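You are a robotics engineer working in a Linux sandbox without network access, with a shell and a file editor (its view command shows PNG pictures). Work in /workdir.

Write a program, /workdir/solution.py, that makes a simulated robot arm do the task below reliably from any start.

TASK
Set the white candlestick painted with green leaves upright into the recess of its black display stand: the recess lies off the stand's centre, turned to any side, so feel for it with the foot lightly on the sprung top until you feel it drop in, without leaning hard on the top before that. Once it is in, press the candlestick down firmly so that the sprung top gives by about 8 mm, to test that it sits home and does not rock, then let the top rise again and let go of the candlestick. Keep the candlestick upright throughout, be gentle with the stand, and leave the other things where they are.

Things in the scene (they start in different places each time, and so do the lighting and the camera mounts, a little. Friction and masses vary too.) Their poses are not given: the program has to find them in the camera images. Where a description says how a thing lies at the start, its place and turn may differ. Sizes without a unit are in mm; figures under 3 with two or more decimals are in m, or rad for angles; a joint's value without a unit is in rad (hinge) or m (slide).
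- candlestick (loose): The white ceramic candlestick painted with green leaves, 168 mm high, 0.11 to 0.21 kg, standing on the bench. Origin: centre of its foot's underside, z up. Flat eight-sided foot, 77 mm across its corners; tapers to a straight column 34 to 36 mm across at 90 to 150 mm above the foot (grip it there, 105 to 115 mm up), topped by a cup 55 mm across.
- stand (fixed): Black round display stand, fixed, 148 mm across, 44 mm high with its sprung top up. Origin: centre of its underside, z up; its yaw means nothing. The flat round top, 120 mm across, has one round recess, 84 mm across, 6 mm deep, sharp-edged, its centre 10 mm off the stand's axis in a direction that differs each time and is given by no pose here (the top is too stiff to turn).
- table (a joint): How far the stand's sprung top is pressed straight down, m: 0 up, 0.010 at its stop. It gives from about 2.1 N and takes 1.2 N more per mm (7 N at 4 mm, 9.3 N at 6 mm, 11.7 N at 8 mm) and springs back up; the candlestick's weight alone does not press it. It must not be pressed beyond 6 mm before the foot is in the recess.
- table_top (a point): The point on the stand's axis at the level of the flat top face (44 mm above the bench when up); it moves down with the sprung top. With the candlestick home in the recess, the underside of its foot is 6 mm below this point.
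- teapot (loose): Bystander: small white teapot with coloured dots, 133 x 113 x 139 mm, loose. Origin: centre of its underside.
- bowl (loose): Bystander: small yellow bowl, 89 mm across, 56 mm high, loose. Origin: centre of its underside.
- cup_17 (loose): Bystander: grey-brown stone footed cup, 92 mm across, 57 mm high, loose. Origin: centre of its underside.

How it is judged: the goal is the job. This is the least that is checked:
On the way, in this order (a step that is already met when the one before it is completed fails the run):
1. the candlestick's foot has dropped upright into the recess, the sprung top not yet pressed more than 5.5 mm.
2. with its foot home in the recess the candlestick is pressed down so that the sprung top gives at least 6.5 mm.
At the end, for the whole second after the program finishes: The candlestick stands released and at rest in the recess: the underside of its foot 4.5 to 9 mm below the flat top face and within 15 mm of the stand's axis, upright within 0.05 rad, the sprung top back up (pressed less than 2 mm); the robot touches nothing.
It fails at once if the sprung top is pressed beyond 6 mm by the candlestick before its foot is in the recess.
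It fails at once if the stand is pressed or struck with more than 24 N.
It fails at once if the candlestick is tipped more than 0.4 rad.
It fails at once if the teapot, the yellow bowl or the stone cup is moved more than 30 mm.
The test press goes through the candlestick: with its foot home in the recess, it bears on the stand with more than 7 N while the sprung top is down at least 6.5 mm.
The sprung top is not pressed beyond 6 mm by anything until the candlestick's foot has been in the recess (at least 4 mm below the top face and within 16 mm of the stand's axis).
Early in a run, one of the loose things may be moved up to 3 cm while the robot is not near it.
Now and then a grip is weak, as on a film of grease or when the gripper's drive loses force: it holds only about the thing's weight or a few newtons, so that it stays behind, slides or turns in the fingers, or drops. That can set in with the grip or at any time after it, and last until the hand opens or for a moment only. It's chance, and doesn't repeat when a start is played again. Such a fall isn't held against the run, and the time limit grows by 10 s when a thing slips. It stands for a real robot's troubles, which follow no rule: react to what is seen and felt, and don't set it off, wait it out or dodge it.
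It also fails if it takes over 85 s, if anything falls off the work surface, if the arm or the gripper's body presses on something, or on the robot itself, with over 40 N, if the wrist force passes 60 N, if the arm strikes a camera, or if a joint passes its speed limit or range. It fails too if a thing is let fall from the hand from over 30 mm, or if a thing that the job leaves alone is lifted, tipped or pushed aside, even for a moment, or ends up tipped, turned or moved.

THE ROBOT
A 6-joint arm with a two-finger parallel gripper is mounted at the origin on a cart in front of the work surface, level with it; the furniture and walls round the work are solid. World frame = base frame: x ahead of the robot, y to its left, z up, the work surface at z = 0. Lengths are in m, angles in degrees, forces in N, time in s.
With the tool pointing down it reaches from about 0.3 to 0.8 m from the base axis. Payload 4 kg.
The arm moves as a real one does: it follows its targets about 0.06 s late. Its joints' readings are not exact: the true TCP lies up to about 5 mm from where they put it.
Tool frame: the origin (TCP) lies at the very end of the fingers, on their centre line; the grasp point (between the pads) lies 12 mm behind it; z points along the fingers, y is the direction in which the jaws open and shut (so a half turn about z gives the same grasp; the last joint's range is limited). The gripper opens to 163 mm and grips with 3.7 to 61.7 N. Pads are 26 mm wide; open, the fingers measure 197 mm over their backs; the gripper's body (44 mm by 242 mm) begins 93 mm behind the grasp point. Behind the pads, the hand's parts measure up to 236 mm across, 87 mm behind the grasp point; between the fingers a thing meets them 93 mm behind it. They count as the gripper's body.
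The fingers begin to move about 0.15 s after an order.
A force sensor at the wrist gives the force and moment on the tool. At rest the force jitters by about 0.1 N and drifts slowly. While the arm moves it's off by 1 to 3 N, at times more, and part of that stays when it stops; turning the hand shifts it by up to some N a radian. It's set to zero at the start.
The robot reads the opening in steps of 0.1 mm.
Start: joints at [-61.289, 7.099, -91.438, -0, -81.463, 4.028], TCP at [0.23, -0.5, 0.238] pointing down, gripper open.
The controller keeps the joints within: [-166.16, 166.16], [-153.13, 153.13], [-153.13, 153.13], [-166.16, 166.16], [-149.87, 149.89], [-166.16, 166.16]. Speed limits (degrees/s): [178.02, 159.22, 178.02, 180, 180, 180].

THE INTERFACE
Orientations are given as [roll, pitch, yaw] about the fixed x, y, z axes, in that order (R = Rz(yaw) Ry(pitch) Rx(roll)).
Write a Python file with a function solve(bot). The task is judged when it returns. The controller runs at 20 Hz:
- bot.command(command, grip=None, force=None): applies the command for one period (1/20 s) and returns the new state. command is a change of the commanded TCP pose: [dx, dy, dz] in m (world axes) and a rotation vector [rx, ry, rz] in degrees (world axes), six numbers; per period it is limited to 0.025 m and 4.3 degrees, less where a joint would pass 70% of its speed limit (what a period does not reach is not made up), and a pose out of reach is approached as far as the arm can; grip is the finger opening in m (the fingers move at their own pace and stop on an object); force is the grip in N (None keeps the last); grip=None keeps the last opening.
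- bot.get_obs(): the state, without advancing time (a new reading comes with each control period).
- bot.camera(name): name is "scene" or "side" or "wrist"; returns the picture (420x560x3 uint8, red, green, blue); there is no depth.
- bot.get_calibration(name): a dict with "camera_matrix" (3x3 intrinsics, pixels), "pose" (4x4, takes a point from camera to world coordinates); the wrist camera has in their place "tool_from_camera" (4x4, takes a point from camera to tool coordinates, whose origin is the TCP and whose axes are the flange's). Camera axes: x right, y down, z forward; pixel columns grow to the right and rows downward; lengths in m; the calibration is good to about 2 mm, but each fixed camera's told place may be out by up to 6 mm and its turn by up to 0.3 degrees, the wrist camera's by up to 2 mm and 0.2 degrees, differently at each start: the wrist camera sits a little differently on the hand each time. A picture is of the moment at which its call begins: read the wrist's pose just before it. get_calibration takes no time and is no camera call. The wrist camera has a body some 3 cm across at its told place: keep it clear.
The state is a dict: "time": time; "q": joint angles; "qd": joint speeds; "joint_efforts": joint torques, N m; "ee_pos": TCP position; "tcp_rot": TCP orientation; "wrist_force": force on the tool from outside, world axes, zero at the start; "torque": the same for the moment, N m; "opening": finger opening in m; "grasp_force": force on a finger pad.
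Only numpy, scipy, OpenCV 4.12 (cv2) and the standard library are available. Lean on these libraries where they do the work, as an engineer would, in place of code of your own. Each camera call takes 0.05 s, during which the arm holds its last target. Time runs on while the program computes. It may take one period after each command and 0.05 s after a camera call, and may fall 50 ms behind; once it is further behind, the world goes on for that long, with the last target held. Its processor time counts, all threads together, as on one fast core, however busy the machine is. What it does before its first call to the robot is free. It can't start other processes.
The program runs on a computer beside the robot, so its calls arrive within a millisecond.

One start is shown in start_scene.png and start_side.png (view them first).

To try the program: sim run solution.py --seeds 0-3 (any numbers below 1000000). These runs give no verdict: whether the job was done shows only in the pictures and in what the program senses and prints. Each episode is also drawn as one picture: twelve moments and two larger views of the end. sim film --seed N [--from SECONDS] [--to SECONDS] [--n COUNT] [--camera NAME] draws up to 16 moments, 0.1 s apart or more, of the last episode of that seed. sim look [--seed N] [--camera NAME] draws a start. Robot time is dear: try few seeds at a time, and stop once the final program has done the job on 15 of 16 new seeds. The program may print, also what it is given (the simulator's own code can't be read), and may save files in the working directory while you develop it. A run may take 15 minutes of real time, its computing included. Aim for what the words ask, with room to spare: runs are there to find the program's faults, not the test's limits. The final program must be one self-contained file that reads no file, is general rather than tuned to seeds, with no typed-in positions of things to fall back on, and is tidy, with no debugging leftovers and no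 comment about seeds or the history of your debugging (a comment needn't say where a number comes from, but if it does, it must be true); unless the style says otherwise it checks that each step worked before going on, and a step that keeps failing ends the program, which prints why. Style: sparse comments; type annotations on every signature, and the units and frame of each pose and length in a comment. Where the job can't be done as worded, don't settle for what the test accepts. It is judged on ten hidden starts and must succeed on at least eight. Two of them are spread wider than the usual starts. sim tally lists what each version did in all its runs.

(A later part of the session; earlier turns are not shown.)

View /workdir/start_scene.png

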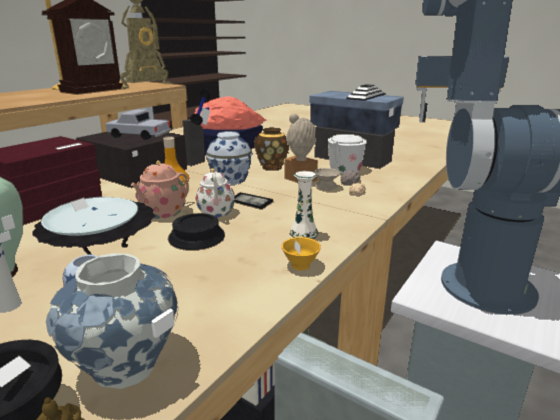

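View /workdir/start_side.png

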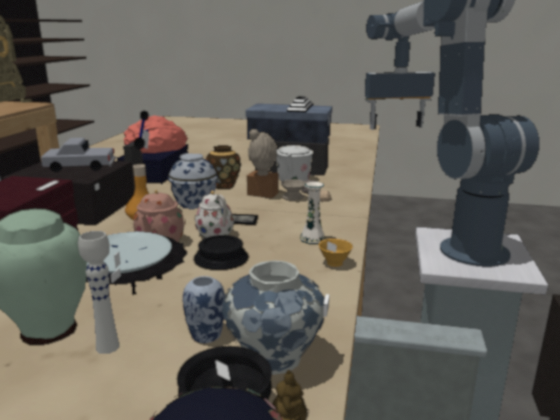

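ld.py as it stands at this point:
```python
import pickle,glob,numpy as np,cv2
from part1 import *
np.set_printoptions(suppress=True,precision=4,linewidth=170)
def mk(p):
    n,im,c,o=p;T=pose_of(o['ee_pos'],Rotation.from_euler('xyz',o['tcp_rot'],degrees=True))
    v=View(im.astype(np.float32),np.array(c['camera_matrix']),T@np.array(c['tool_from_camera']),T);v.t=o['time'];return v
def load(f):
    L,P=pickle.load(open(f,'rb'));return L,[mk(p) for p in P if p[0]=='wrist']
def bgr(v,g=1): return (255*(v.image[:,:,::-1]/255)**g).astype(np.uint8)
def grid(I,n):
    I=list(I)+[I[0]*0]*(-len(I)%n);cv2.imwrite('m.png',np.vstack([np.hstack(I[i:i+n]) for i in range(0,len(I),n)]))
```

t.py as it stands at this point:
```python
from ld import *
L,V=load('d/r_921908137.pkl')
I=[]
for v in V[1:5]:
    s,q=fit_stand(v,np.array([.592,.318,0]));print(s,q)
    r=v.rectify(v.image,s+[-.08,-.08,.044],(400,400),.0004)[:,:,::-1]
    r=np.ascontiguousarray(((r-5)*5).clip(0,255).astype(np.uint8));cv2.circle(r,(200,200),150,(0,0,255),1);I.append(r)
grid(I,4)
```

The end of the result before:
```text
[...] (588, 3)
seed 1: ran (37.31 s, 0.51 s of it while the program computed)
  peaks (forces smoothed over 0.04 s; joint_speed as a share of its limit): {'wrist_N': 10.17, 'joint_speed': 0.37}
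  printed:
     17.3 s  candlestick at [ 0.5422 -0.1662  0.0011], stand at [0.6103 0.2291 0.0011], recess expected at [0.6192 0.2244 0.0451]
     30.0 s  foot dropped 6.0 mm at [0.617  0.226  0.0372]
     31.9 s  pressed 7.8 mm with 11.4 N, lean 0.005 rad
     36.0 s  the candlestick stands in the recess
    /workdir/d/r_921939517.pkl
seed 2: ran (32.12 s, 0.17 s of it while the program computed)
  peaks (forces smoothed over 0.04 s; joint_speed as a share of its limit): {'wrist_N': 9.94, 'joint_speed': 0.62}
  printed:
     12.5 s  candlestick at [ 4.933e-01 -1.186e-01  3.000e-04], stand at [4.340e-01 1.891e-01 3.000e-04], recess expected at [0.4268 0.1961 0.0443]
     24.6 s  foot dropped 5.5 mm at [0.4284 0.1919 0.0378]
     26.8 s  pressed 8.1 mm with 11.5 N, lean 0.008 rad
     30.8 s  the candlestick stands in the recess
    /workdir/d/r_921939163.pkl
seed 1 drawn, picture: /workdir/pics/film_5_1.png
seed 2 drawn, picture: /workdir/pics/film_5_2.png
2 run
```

View /workdir/pics/film_5_2.png

```bash
cd /workdir; cat > plot.py <<'E'
from ld import *
import sys
import matplotlib; matplotlib.use('Agg'); import matplotlib.pyplot as P
E
python3 plot.py; cat > t.py <<'E'
from ld import *
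L,V=load('d/r_921939517.pkl')
for v in V[:7]: print(v.t,find_stand(v),[ (r[0][:3,3],r[1]) for r in [find_rim(v,BENCH,[RIM_HEIGHT],UPRIGHT)]])
grid([bgr(v,.8) for v in V[:9]],3)
L,V=load('d/r_921939163.pkl')
for o in L[::2]:
    if o['time']>19: print(round(o['time'],2),(o['ee_pos']*1e3).round(1),((o['cp']-o['ee_pos'])*1e3).round(1),o['wrist_force'].round(1),o['tcp_rot'].round(1),round(o['opening']*1e3,1),round(o['grasp_force'],1))
E
python3 t.py
```

View /workdir/m.png

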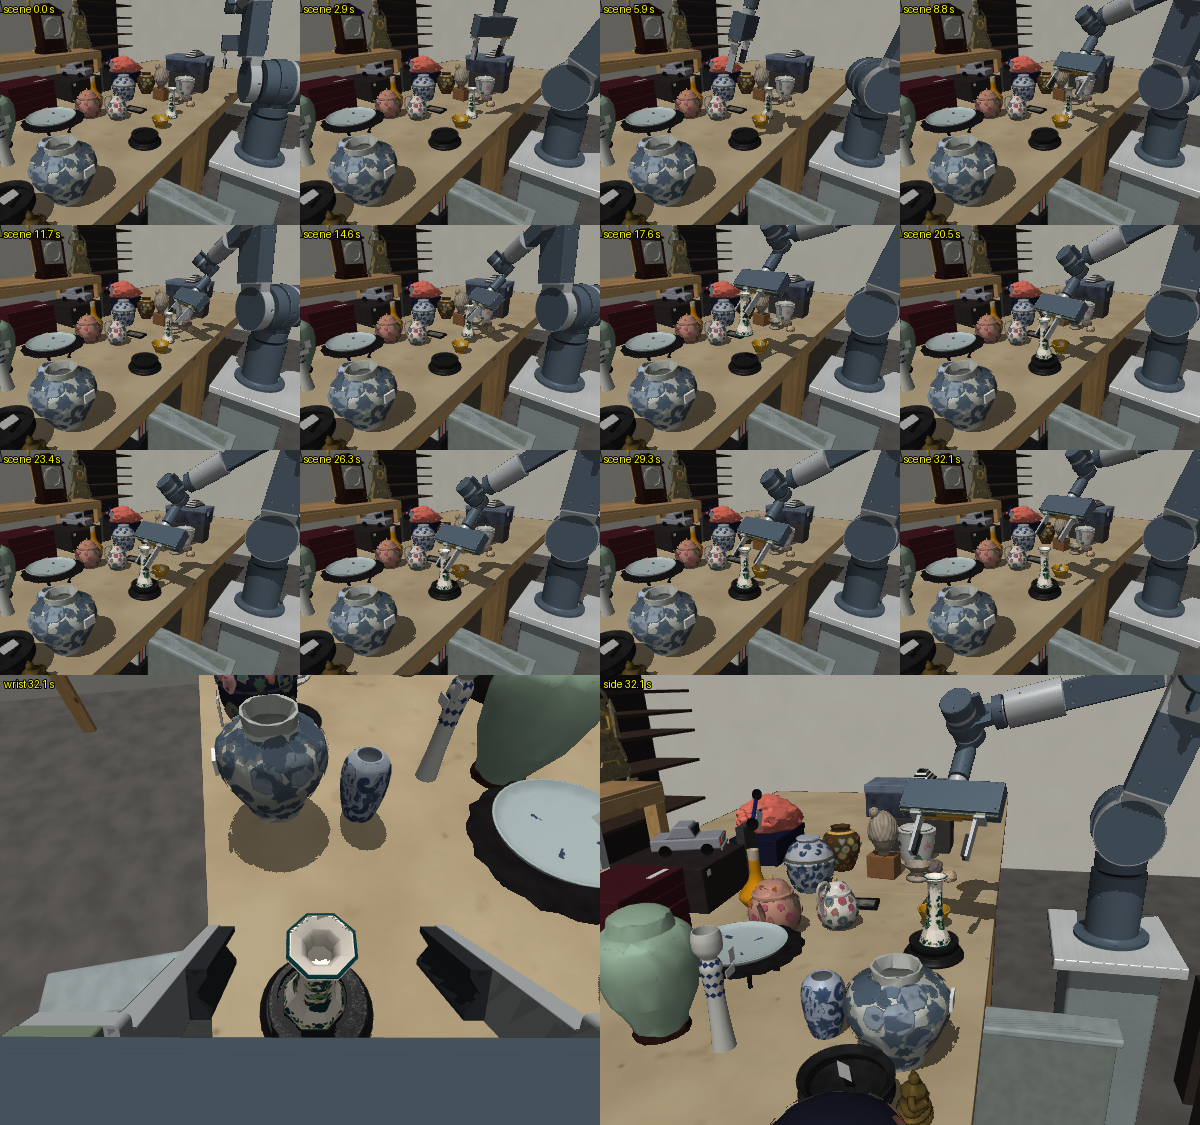

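```text
3.1 (array([0.6068, 0.2308, 0.    ]), 0.8833333333333333) [(array([ 0.5197, -0.1522,  0.167 ]), 0.5833333333333334)]
5.1667 (array([0.6056, 0.2296, 0.    ]), 0.95) [(array([0.3438, 0.4717, 0.167 ]), 0.5208333333333334)]
6.5583 (array([0.6068, 0.2292, 0.    ]), 1.0) [(array([0.3812, 0.3212, 0.167 ]), 0.6041666666666666)]
8.3833 (array([0.6058, 0.23  , 0.    ]), 0.8333333333333334) [(array([ 0.5425, -0.1616,  0.167 ]), 0.5625)]
10.1667 (array([0.6069, 0.2301, 0.    ]), 0.6833333333333333) [(array([ 0.5433, -0.163 ,  0.167 ]), 1.0)]
13.0583 (array([0.6104, 0.2292, 0.    ]), 0.9166666666666666) [(array([ 0.3586, -0.4193,  0.167 ]), 0.16666666666666666)]
15.1583 (array([0.6104, 0.2309, 0.    ]), 1.0) [(array([ 0.5434, -0.1653,  0.167 ]), 0.8333333333333334)]
19.02 [440.5 207.8 178.5] [-1.  -0.3 -4.7] [-1.4  0.6 -1.8] [179.6 -45.1  80. ] 32.5 47.1
19.12 [439.9 207.4 173.2] [-0.5 -0.2 -4. ] [-0.4 -0.1 -0.8] [179.8 -45.1  79.9] 32.5 47.1
19.23 [439.5 207.  167.5] [-0.  -0.2 -3.1] [-0.9  0.1 -0.6] [180.  -45.   79.7] 32.5 47.1
19.32 [439.4 206.7 162.2] [ 0.1 -0.1 -2.7] [-1.2  0.5 -1.1] [-180.   -45.    79.7] 32.5 47.1
19.43 [439.4 206.3 157.4] [ 0.1 -0.1 -2.4] [-1.2  0.5 -2.4] [-180.   -45.    79.7] 32.5 47.1
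19.52 [439.4 206.1 153.2] [ 0.1 -0.  -2. ] [-1.1  0.2 -1.5] [-180.   -45.    79.7] 32.5 47.1
19.62 [439.3 205.8 149.9] [ 0.1  0.  -1.3] [-1.   0.  -1.9] [-179.9  -45.    79.7] 32.5 47.1
19.73 [439.3 205.7 147.8] [ 0.1  0.1 -0.6] [-1.1 -0.1 -1.2] [-179.9  -45.    79.7] 32.5 47.1
19.82 [439.4 205.7 147. ] [ 0.1  0.1 -0.1] [-0.9  0.5 -1.3] [-180.   -45.    79.7] 32.5 47.1
19.93 [439.4 205.7 147.1] [ 0.1  0.1 -0.1] [-1.1  0.6 -1.4] [-180.   -45.    79.7] 32.5 47.1
20.07 [439.4 205.7 147.1] [ 0.1  0.1 -0.1] [-0.8  0.5 -1.4] [-180.   -45.    79.7] 32.5 47.1
20.18 [439.4 205.7 147.1] [ 0.1  0.1 -0.1] [-1.   0.5 -1.4] [-180.   -45.    79.7] 32.5 47.1
20.27 [439.4 205.7 147.1] [ 0.1  0.1 -0.1] [-0.9  0.5 -1.3] [-180.   -45.    79.7] 32.5 47.1
20.38 [439.4 205.7 147.1] [ 0.1  0.1 -0.1] [-0.9  0.5 -1.5] [-180.   -45.    79.7] 32.5 47.1
20.48 [439.4 205.7 147.1] [ 0.1  0.1 -0.5] [-0.9  0.5 -1.2] [-180.   -45.    79.7] 32.5 47.1
20.57 [439.8 205.7 147.1] [-0.4  0.1 -1.3] [-1.   0.6 -1.7] [179.9 -45.   79.8] 32.5 47.1
20.68 [439.9 205.7 146.6] [-0.5  0.  -1.6] [-1.   0.9 -1.3] [179.8 -45.1  79.8] 32.5 47.1
20.77 [439.6 205.8 145.4] [-0.2  0.  -1.2] [-1.   0.9 -1.3] [179.9 -45.   79.8] 32.5 47.1
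20.88 [439.4 205.8 144.2] [ 0.  -0.  -0.9] [-1.1  0.3 -1.2] [180.  -45.   79.7] 32.5 47.1
20.98 [439.4 205.8 143.3] [ 0.  -0.  -0.7] [-0.8  0.5 -1.1] [180.  -45.   79.7] 32.5 47.1
21.07 [439.5 205.7 142.5] [-0.   0.1 -0.8] [-0.7  1.  -1.1] [180.  -45.   79.7] 32.5 47.1
21.18 [439.5 205.6 141.7] [-0.1  0.1 -0.8] [-1.3  0.7 -1.1] [180.  -45.   79.7] 32.5 47.1
21.27 [439.5 205.7 140.9] [-0.   0.1 -0.8] [-1.3  1.1 -1.3] [180.  -45.   79.7] 32.5 47.1
21.38 [439.5 205.7 140.1] [-0.   0.1 -0.7] [-1.1  0.9 -1.3] [180.  -45.   79.7] 32.5 47.1
21.48 [439.5 205.7 139.3] [-0.   0.1 -0.7] [-1.1  0.5 -1.2] [180.  -45.   79.7] 32.5 47.1
21.57 [439.5 205.7 138.5] [-0.   0.1 -0.7] [-1.4  0.3 -1.4] [180.  -45.   79.7] 32.5 47.1
21.68 [439.5 205.7 137.7] [-0.   0.1 -0.7] [-1.2  0.3 -1. ] [180.  -45.   79.7] 32.5 47.1
21.77 [439.5 205.7 137. ] [-0.1  0.  -0.8] [-1.1  0.7  0.7] [180.  -45.   79.7] 32.5 47.1
21.88 [439.6 205.9 136.6] [-0.1 -0.1 -0.5] [-0.6  0.5  1.5] [-180.   -45.1   79.7] 32.6 47.1
21.98 [439.6 205.9 136.5] [-0.1 -0.1 -0.5] [-0.9  0.8  1.5] [-180.   -45.1   79.7] 32.6 47.1
22.07 [439.6 205.9 136.5] [-0.1 -0.1 -0.5] [-0.9  0.7  1.1] [-180.   -45.1   79.7] 32.6 47.1
22.23 [439.6 205.8 136.5] [-0.3  0.3 -0.5] [-0.8  0.8  1.5] [-180.   -45.1   79.7] 32.6 47.1
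22.32 [439.4 205.7 135.8] [-0.8  1.   0.2] [-0.2  0.9  2.8] [-180.   -45.    79.6] 32.5 47.0
22.43 [438.7 205.6 135.2] [-0.8  1.7  1. ] [0.  0.3 2.6] [-179.9  -45.    79.5] 32.5 46.8
22.52 [438.2 205.9 135.6] [-1.   2.   0.7] [ 0.  -0.3  2.1] [-179.9  -45.    79.5] 32.5 46.6
22.62 [437.3 206.9 136.2] [-0.8  1.6  0.1] [-0.4 -0.8  1.9] [-180.   -45.    79.6] 32.5 46.6
22.73 [436.4 207.9 136.3] [-0.5  1.2 -0.1] [-0.7  0.   1.7] [-180.   -45.    79.6] 32.5 46.6
22.88 [435.3 209.1 136.3] [-0.2  0.5 -0.1] [-0.8  0.1  1.2] [-180.   -45.    79.7] 32.5 46.6
22.98 [434.9 209.7 136.3] [-0.5  0.6 -0.3] [-0.5 -0.3  1.3] [-180.   -45.    79.7] 32.5 46.5
23.07 [434.2 210.4 136.2] [-0.4  0.5 -0.2] [-0.6 -0.   1.2] [-180.   -45.    79.7] 32.5 46.5
23.18 [433.4 211.  136.1] [-0.3  0.4 -0.2] [-0.5 -0.   0.8] [-180.   -45.    79.7] 32.5 46.7
23.27 [432.3 211.6 135.7] [ 0.4  0.1 -0.2] [-1.2  0.6 -1.2] [-179.9  -45.    79.7] 32.5 47.1
23.38 [432.3 211.8 135.5] [ 0.4 -0.1 -0.6] [-1.   0.9 -0.9] [-179.9  -45.    79.6] 32.5 47.1
23.52 [432.7 211.8 135.5] [ 0.  -0.1 -1.3] [-1.4  0.3 -1. ] [179.9 -45.   79.8] 32.5 47.1
23.62 [432.9 211.8 135.2] [-0.1 -0.1 -1.5] [-0.9  0.6 -1.1] [179.9 -45.1  79.8] 32.5 47.1
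23.73 [432.9 211.9 134.3] [-0.1 -0.1 -1.2] [-1.2  0.3 -1.1] [179.9 -45.   79.8] 32.5 47.1
23.82 [432.9 211.9 133.5] [-0.1 -0.2 -0.9] [-1.1  0.2 -1. ] [180.  -45.   79.8] 32.5 47.1
23.93 [432.9 211.9 132.8] [-0.2 -0.2 -1. ] [-1.3  0.2 -1.1] [180.  -45.   79.8] 32.5 47.1
24.02 [432.9 211.9 132.1] [-0.1 -0.2 -1. ] [-1.4  0.4 -1.3] [180.  -45.   79.8] 32.5 47.1
24.12 [432.7 212.  131.1] [ 0.1 -0.3 -0.8] [-0.5  0.8 -0. ] [180.  -45.   79.8] 32.5 47.2
24.23 [432.8 212.2 130.7] [-0.  -0.4 -0.7] [-0.4  0.8  1.7] [180.  -45.1  79.7] 32.6 47.2
24.32 [432.8 212.1 130.5] [-0.  -0.4 -0.6] [-0.7  1.2  1.7] [180.  -45.1  79.8] 32.6 47.2
24.43 [432.8 212.1 130.5] [-0.  -0.4 -0.6] [-0.8  1.1  1.8] [180.  -45.1  79.8] 32.6 47.3
24.52 [432.8 212.1 130.5] [-0.1 -0.4 -0.6] [-0.7  1.   1.7] [180.  -45.1  79.8] 32.6 47.3
24.62 [432.8 212.1 130.3] [ 0.  -0.4 -0.4] [-0.1  1.1  2. ] [180.  -45.1  79.8] 32.6 47.2
24.77 [432.8 212.1 130.1] [ 0.  -0.3 -1. ] [-0.3  1.5  2.3] [180.  -45.   79.8] 32.6 47.4
24.88 [432.8 212.1 129.4] [ 0.  -0.4 -1.1] [-0.1  1.4  3.3] [179.9 -45.   79.8] 32.6 47.3
24.98 [432.8 212.2 128.5] [-0.  -0.4 -1. ] [-0.2  1.7  4. ] [180.  -45.1  79.8] 32.6 47.3
25.07 [432.8 212.1 127.7] [-0.  -0.4 -1. ] [-0.5  1.8  4.6] [180.  -45.1  79.8] 32.6 47.4
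25.18 [432.8 212.  127. ] [-0.1 -0.3 -1.1] [-0.5  2.5  5.3] [180.  -45.1  79.7] 32.6 47.5
25.27 [432.9 212.  126.3] [-0.1 -0.3 -1.2] [-0.8  2.2  6.3] [180.  -45.1  79.7] 32.6 47.5
25.38 [432.9 212.1 125.6] [-0.1 -0.3 -1.3] [-1.3  2.4  7.1] [180.  -45.1  79.7] 32.6 47.5
25.48 [432.9 212.1 124.9] [-0.2 -0.4 -1.4] [-1.9  2.   8.4] [180.  -45.1  79.7] 32.6 47.5
25.57 [433.  212.1 124.3] [-0.2 -0.4 -1.2] [-1.4  1.8  9. ] [180.  -45.1  79.7] 32.6 47.5
25.68 [433.  212.2 124. ] [-0.2 -0.4 -1.2] [-1.4  1.9  9.4] [180.  -45.1  79.7] 32.6 47.6
25.77 [433.  212.2 123.8] [-0.2 -0.5 -1.3] [-1.8  1.7  9.6] [180.  -45.1  79.7] 32.6 47.6
25.88 [433.  212.2 123.6] [-0.2 -0.5 -1.3] [-1.7  1.6  9.8] [180.  -45.1  79.8] 32.6 47.6
25.98 [433.  212.2 123.4] [-0.2 -0.5 -1.3] [-1.6  1.5 10. ] [180.  -45.1  79.8] 32.6 47.6
26.07 [433.  212.2 123.3] [-0.2 -0.5 -1.3] [-1.7  1.6 10.1] [180.  -45.1  79.8] 32.6 47.6
26.18 [433.  212.2 123.3] [-0.2 -0.5 -1.3] [-1.7  1.6 10.1] [180.  -45.1  79.8] 32.6 47.6
26.27 [433.  212.2 123.2] [-0.2 -0.5 -1.3] [-1.9  1.7 10.3] [180.  -45.1  79.8] 32.6 47.6
26.38 [433.  212.2 123.2] [-0.2 -0.5 -1.2] [-1.8  1.7 10.4] [180.  -45.1  79.8] 32.6 47.6
26.48 [433.  212.2 123.2] [-0.2 -0.5 -1.2] [-1.6  1.5 10.2] [180.  -45.1  79.8] 32.6 47.6
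26.57 [433.  212.2 123.2] [-0.2 -0.5 -1.2] [-1.5  1.7 10.2] [180.  -45.1  79.8] 32.6 47.6
26.68 [433.  212.2 123.2] [-0.2 -0.5 -1.2] [-1.7  1.6 10.2] [180.  -45.1  79.8] 32.6 47.6
26.77 [433.  212.2 123.2] [-0.2 -0.5 -1.2] [-1.7  1.6 10.2] [180.  -45.1  79.8] 32.6 47.6
26.93 [433.  212.2 123.2] [-0.2 -0.5 -0.2] [-1.8  1.7 10.3] [180.  -45.1  79.8] 32.6 47.6
27.02 [433.  212.2 123.2] [-0.2 -0.5  0.7] [-1.2  1.4  9.8] [-179.9  -45.1   79.6] 32.6 47.4
27.12 [433.2 212.2 123.5] [-0.4 -0.5  1.4] [-1.9  1.6  9.2] [-179.9  -45.1   79.5] 32.6 47.4
27.23 [433.3 212.3 124.4] [-0.5 -0.6  1.5] [-1.4  0.6  7.9] [-179.9  -45.2   79.4] 32.6 47.2
27.32 [433.3 212.4 125.4] [-0.5 -0.7  1.6] [-2.   0.2  7.4] [-179.8  -45.2   79.4] 32.6 47.0
27.43 [433.2 212.3 126.1] [-0.4 -0.6  1.8] [-1.5  0.5  6.5] [-179.8  -45.2   79.4] 32.6 47.0
27.52 [433.1 212.2 126.8] [-0.3 -0.5  2.1] [-0.4  0.5  5.7] [-179.8  -45.2   79.3] 32.6 47.0
27.62 [433.  212.1 127.6] [-0.2 -0.4  2.3] [0.6 0.8 4.7] [-179.8  -45.2   79.3] 32.5 46.9
27.73 [432.2 211.8 128.3] [ 0.5 -0.1  2.6] [0.4 1.4 4.1] [-179.7  -45.1   79.3] 32.5 47.0
27.82 [431.7 211.6 129.4] [1.1 0.2 2.2] [-0.5  0.8  2.4] [-179.7  -45.    79.4] 32.5 47.0
27.93 [431.6 211.5 130.5] [1.1 0.3 1.5] [-1.2  1.3  1. ] [-179.8  -45.    79.4] 32.6 47.2
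28.02 [431.9 211.2 131.2] [0.9 0.5 1.3] [-0.8  0.4 -1.3] [-179.8  -45.    79.5] 32.6 47.2
28.12 [432.3 211.2 131.7] [0.5 0.6 0.7] [-1.1  0.6 -1.4] [-179.9  -45.    79.6] 32.5 47.1
28.23 [432.5 211.2 132. ] [0.3 0.5 0.4] [-0.6  0.4 -1. ] [-179.9  -45.    79.6] 32.5 47.1
28.32 [432.7 211.2 132.3] [0.1 0.5 0.1] [-1.2  0.2  0.4] [-180.   -45.    79.6] 36.8 0.0
28.43 [432.9 211.2 132.6] [-0.2  0.5 -0.2] [-0.7  0.5  0.4] [180.  -45.   79.7] 53.9 0.0
28.52 [433.  211.2 132.7] [-0.2  0.5 -0.3] [-1.   0.4  0.4] [180.  -45.   79.7] 73.3 0.0
28.62 [433.  211.2 132.7] [-0.2  0.5 -0.3] [-0.9  0.5  0.1] [180.  -45.   79.7] 92.9 0.0
28.73 [433.  211.2 132.7] [-0.2  0.5 -0.3] [-0.9  0.5  0.5] [180.  -45.   79.7] 107.4 0.0
28.82 [433.  211.2 132.7] [-0.2  0.5 -0.3] [-0.9  0.4  0.2] [180.  -45.   79.7] 109.7 0.0
28.98 [432.6 211.4 133.1] [-0.1 -1.4  1.1] [-0.3  0.7 -0. ] [-179.9  -45.1   79.7] 110.0 0.0
29.07 [430.7 209.9 135.5] [ 0.9 -4.7  3.6] [-0.2  0.3 -0.4] [-179.8  -45.    79.8] 110.0 0.0
29.18 [429.8 203.9 141.7] [ 0.5 -5.7  4.4] [-0.9  0.6  0.3] [-179.8  -45.    79.8] 110.0 0.0
29.27 [429.3 195.5 150.4] [-0.4 -5.1  3.7] [-0.9 -0.5 -0.1] [180.  -45.   79.9] 110.0 0.0
29.38 [428.7 187.2 158.8] [-1.1 -3.7  2.3] [0.3 0.2 1.6] [179.8 -45.1  79.9] 110.0 0.0
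29.48 [428.  180.6 165.3] [-1.2 -1.9  0.8] [0.3 0.2 0.8] [179.7 -45.1  79.8] 110.0 0.0
29.57 [427.4 176.9 168.6] [-1.   0.1 -0.8] [-0.8 -0.1  0.7] [179.8 -45.   79.8] 110.0 0.0
29.68 [427.2 176.3 169. ] [-0.7  0.7 -1.2] [-1.1  0.5  0.5] [179.8 -45.   79.8] 110.0 0.0
29.77 [427.2 176.3 169. ] [-0.7  0.7 -1.2] [-1.2  0.7  0.2] [179.8 -45.   79.8] 110.0 0.0
29.88 [426.7 176.3 169. ] [-0.3  0.6  1.5] [-1.2 -0.1  0.3] [-180.   -45.    79.6] 110.0 0.0
29.98 [425.3 176.3 171.3] [1.2 0.7 6.9] [-2.1 -0.7 -0.4] [-179.5  -45.    79.2] 110.0 0.0
30.07 [425.5 176.  181. ] [0.9 0.9 9. ] [-0.7 -1.  -1.4] [-179.5  -45.    79.2] 110.0 0.0
30.18 [426.5 176.  196. ] [-0.1  0.9  8.1] [-1.6  1.3  0.1] [-179.9  -45.    79.5] 110.0 0.0
30.27 [427.  176.3 212.2] [-0.6  0.6  6.6] [-1.2 -0.1  0.8] [179.8 -45.   79.8] 110.0 0.0
30.38 [427.1 176.6 226.9] [-0.7  0.4  5. ] [-0.8 -1.1 -0. ] [179.7 -45.1  79.9] 110.0 0.0
30.48 [427.1 176.7 238.6] [-0.6  0.2  3.1] [-1.6 -0.5  1.1] [179.7 -45.1  79.9] 110.0 0.0
30.57 [427.1 176.8 246.3] [-0.6  0.1  0.8] [-0.8 -0.3  0.5] [179.8 -45.   79.9] 110.0 0.0
30.68 [427.  176.8 248.9] [-0.5  0.1 -1.2] [-1.2  0.6  0.8] [179.8 -45.   79.8] 110.0 0.0
30.77 [426.9 176.8 248.9] [-0.4  0.1 -1.1] [-1.1  0.5  0.4] [179.9 -45.   79.8] 110.0 0.0
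Traceback (most recent call last):
  File "/workdir/plot.py", line 3, in <module>
    import matplotlib; matplotlib.use('Agg'); import matplotlib.pyplot as P
    ^^^^^^^^^^^^^^^^^
ModuleNotFoundError: No module named 'matplotlib'
```

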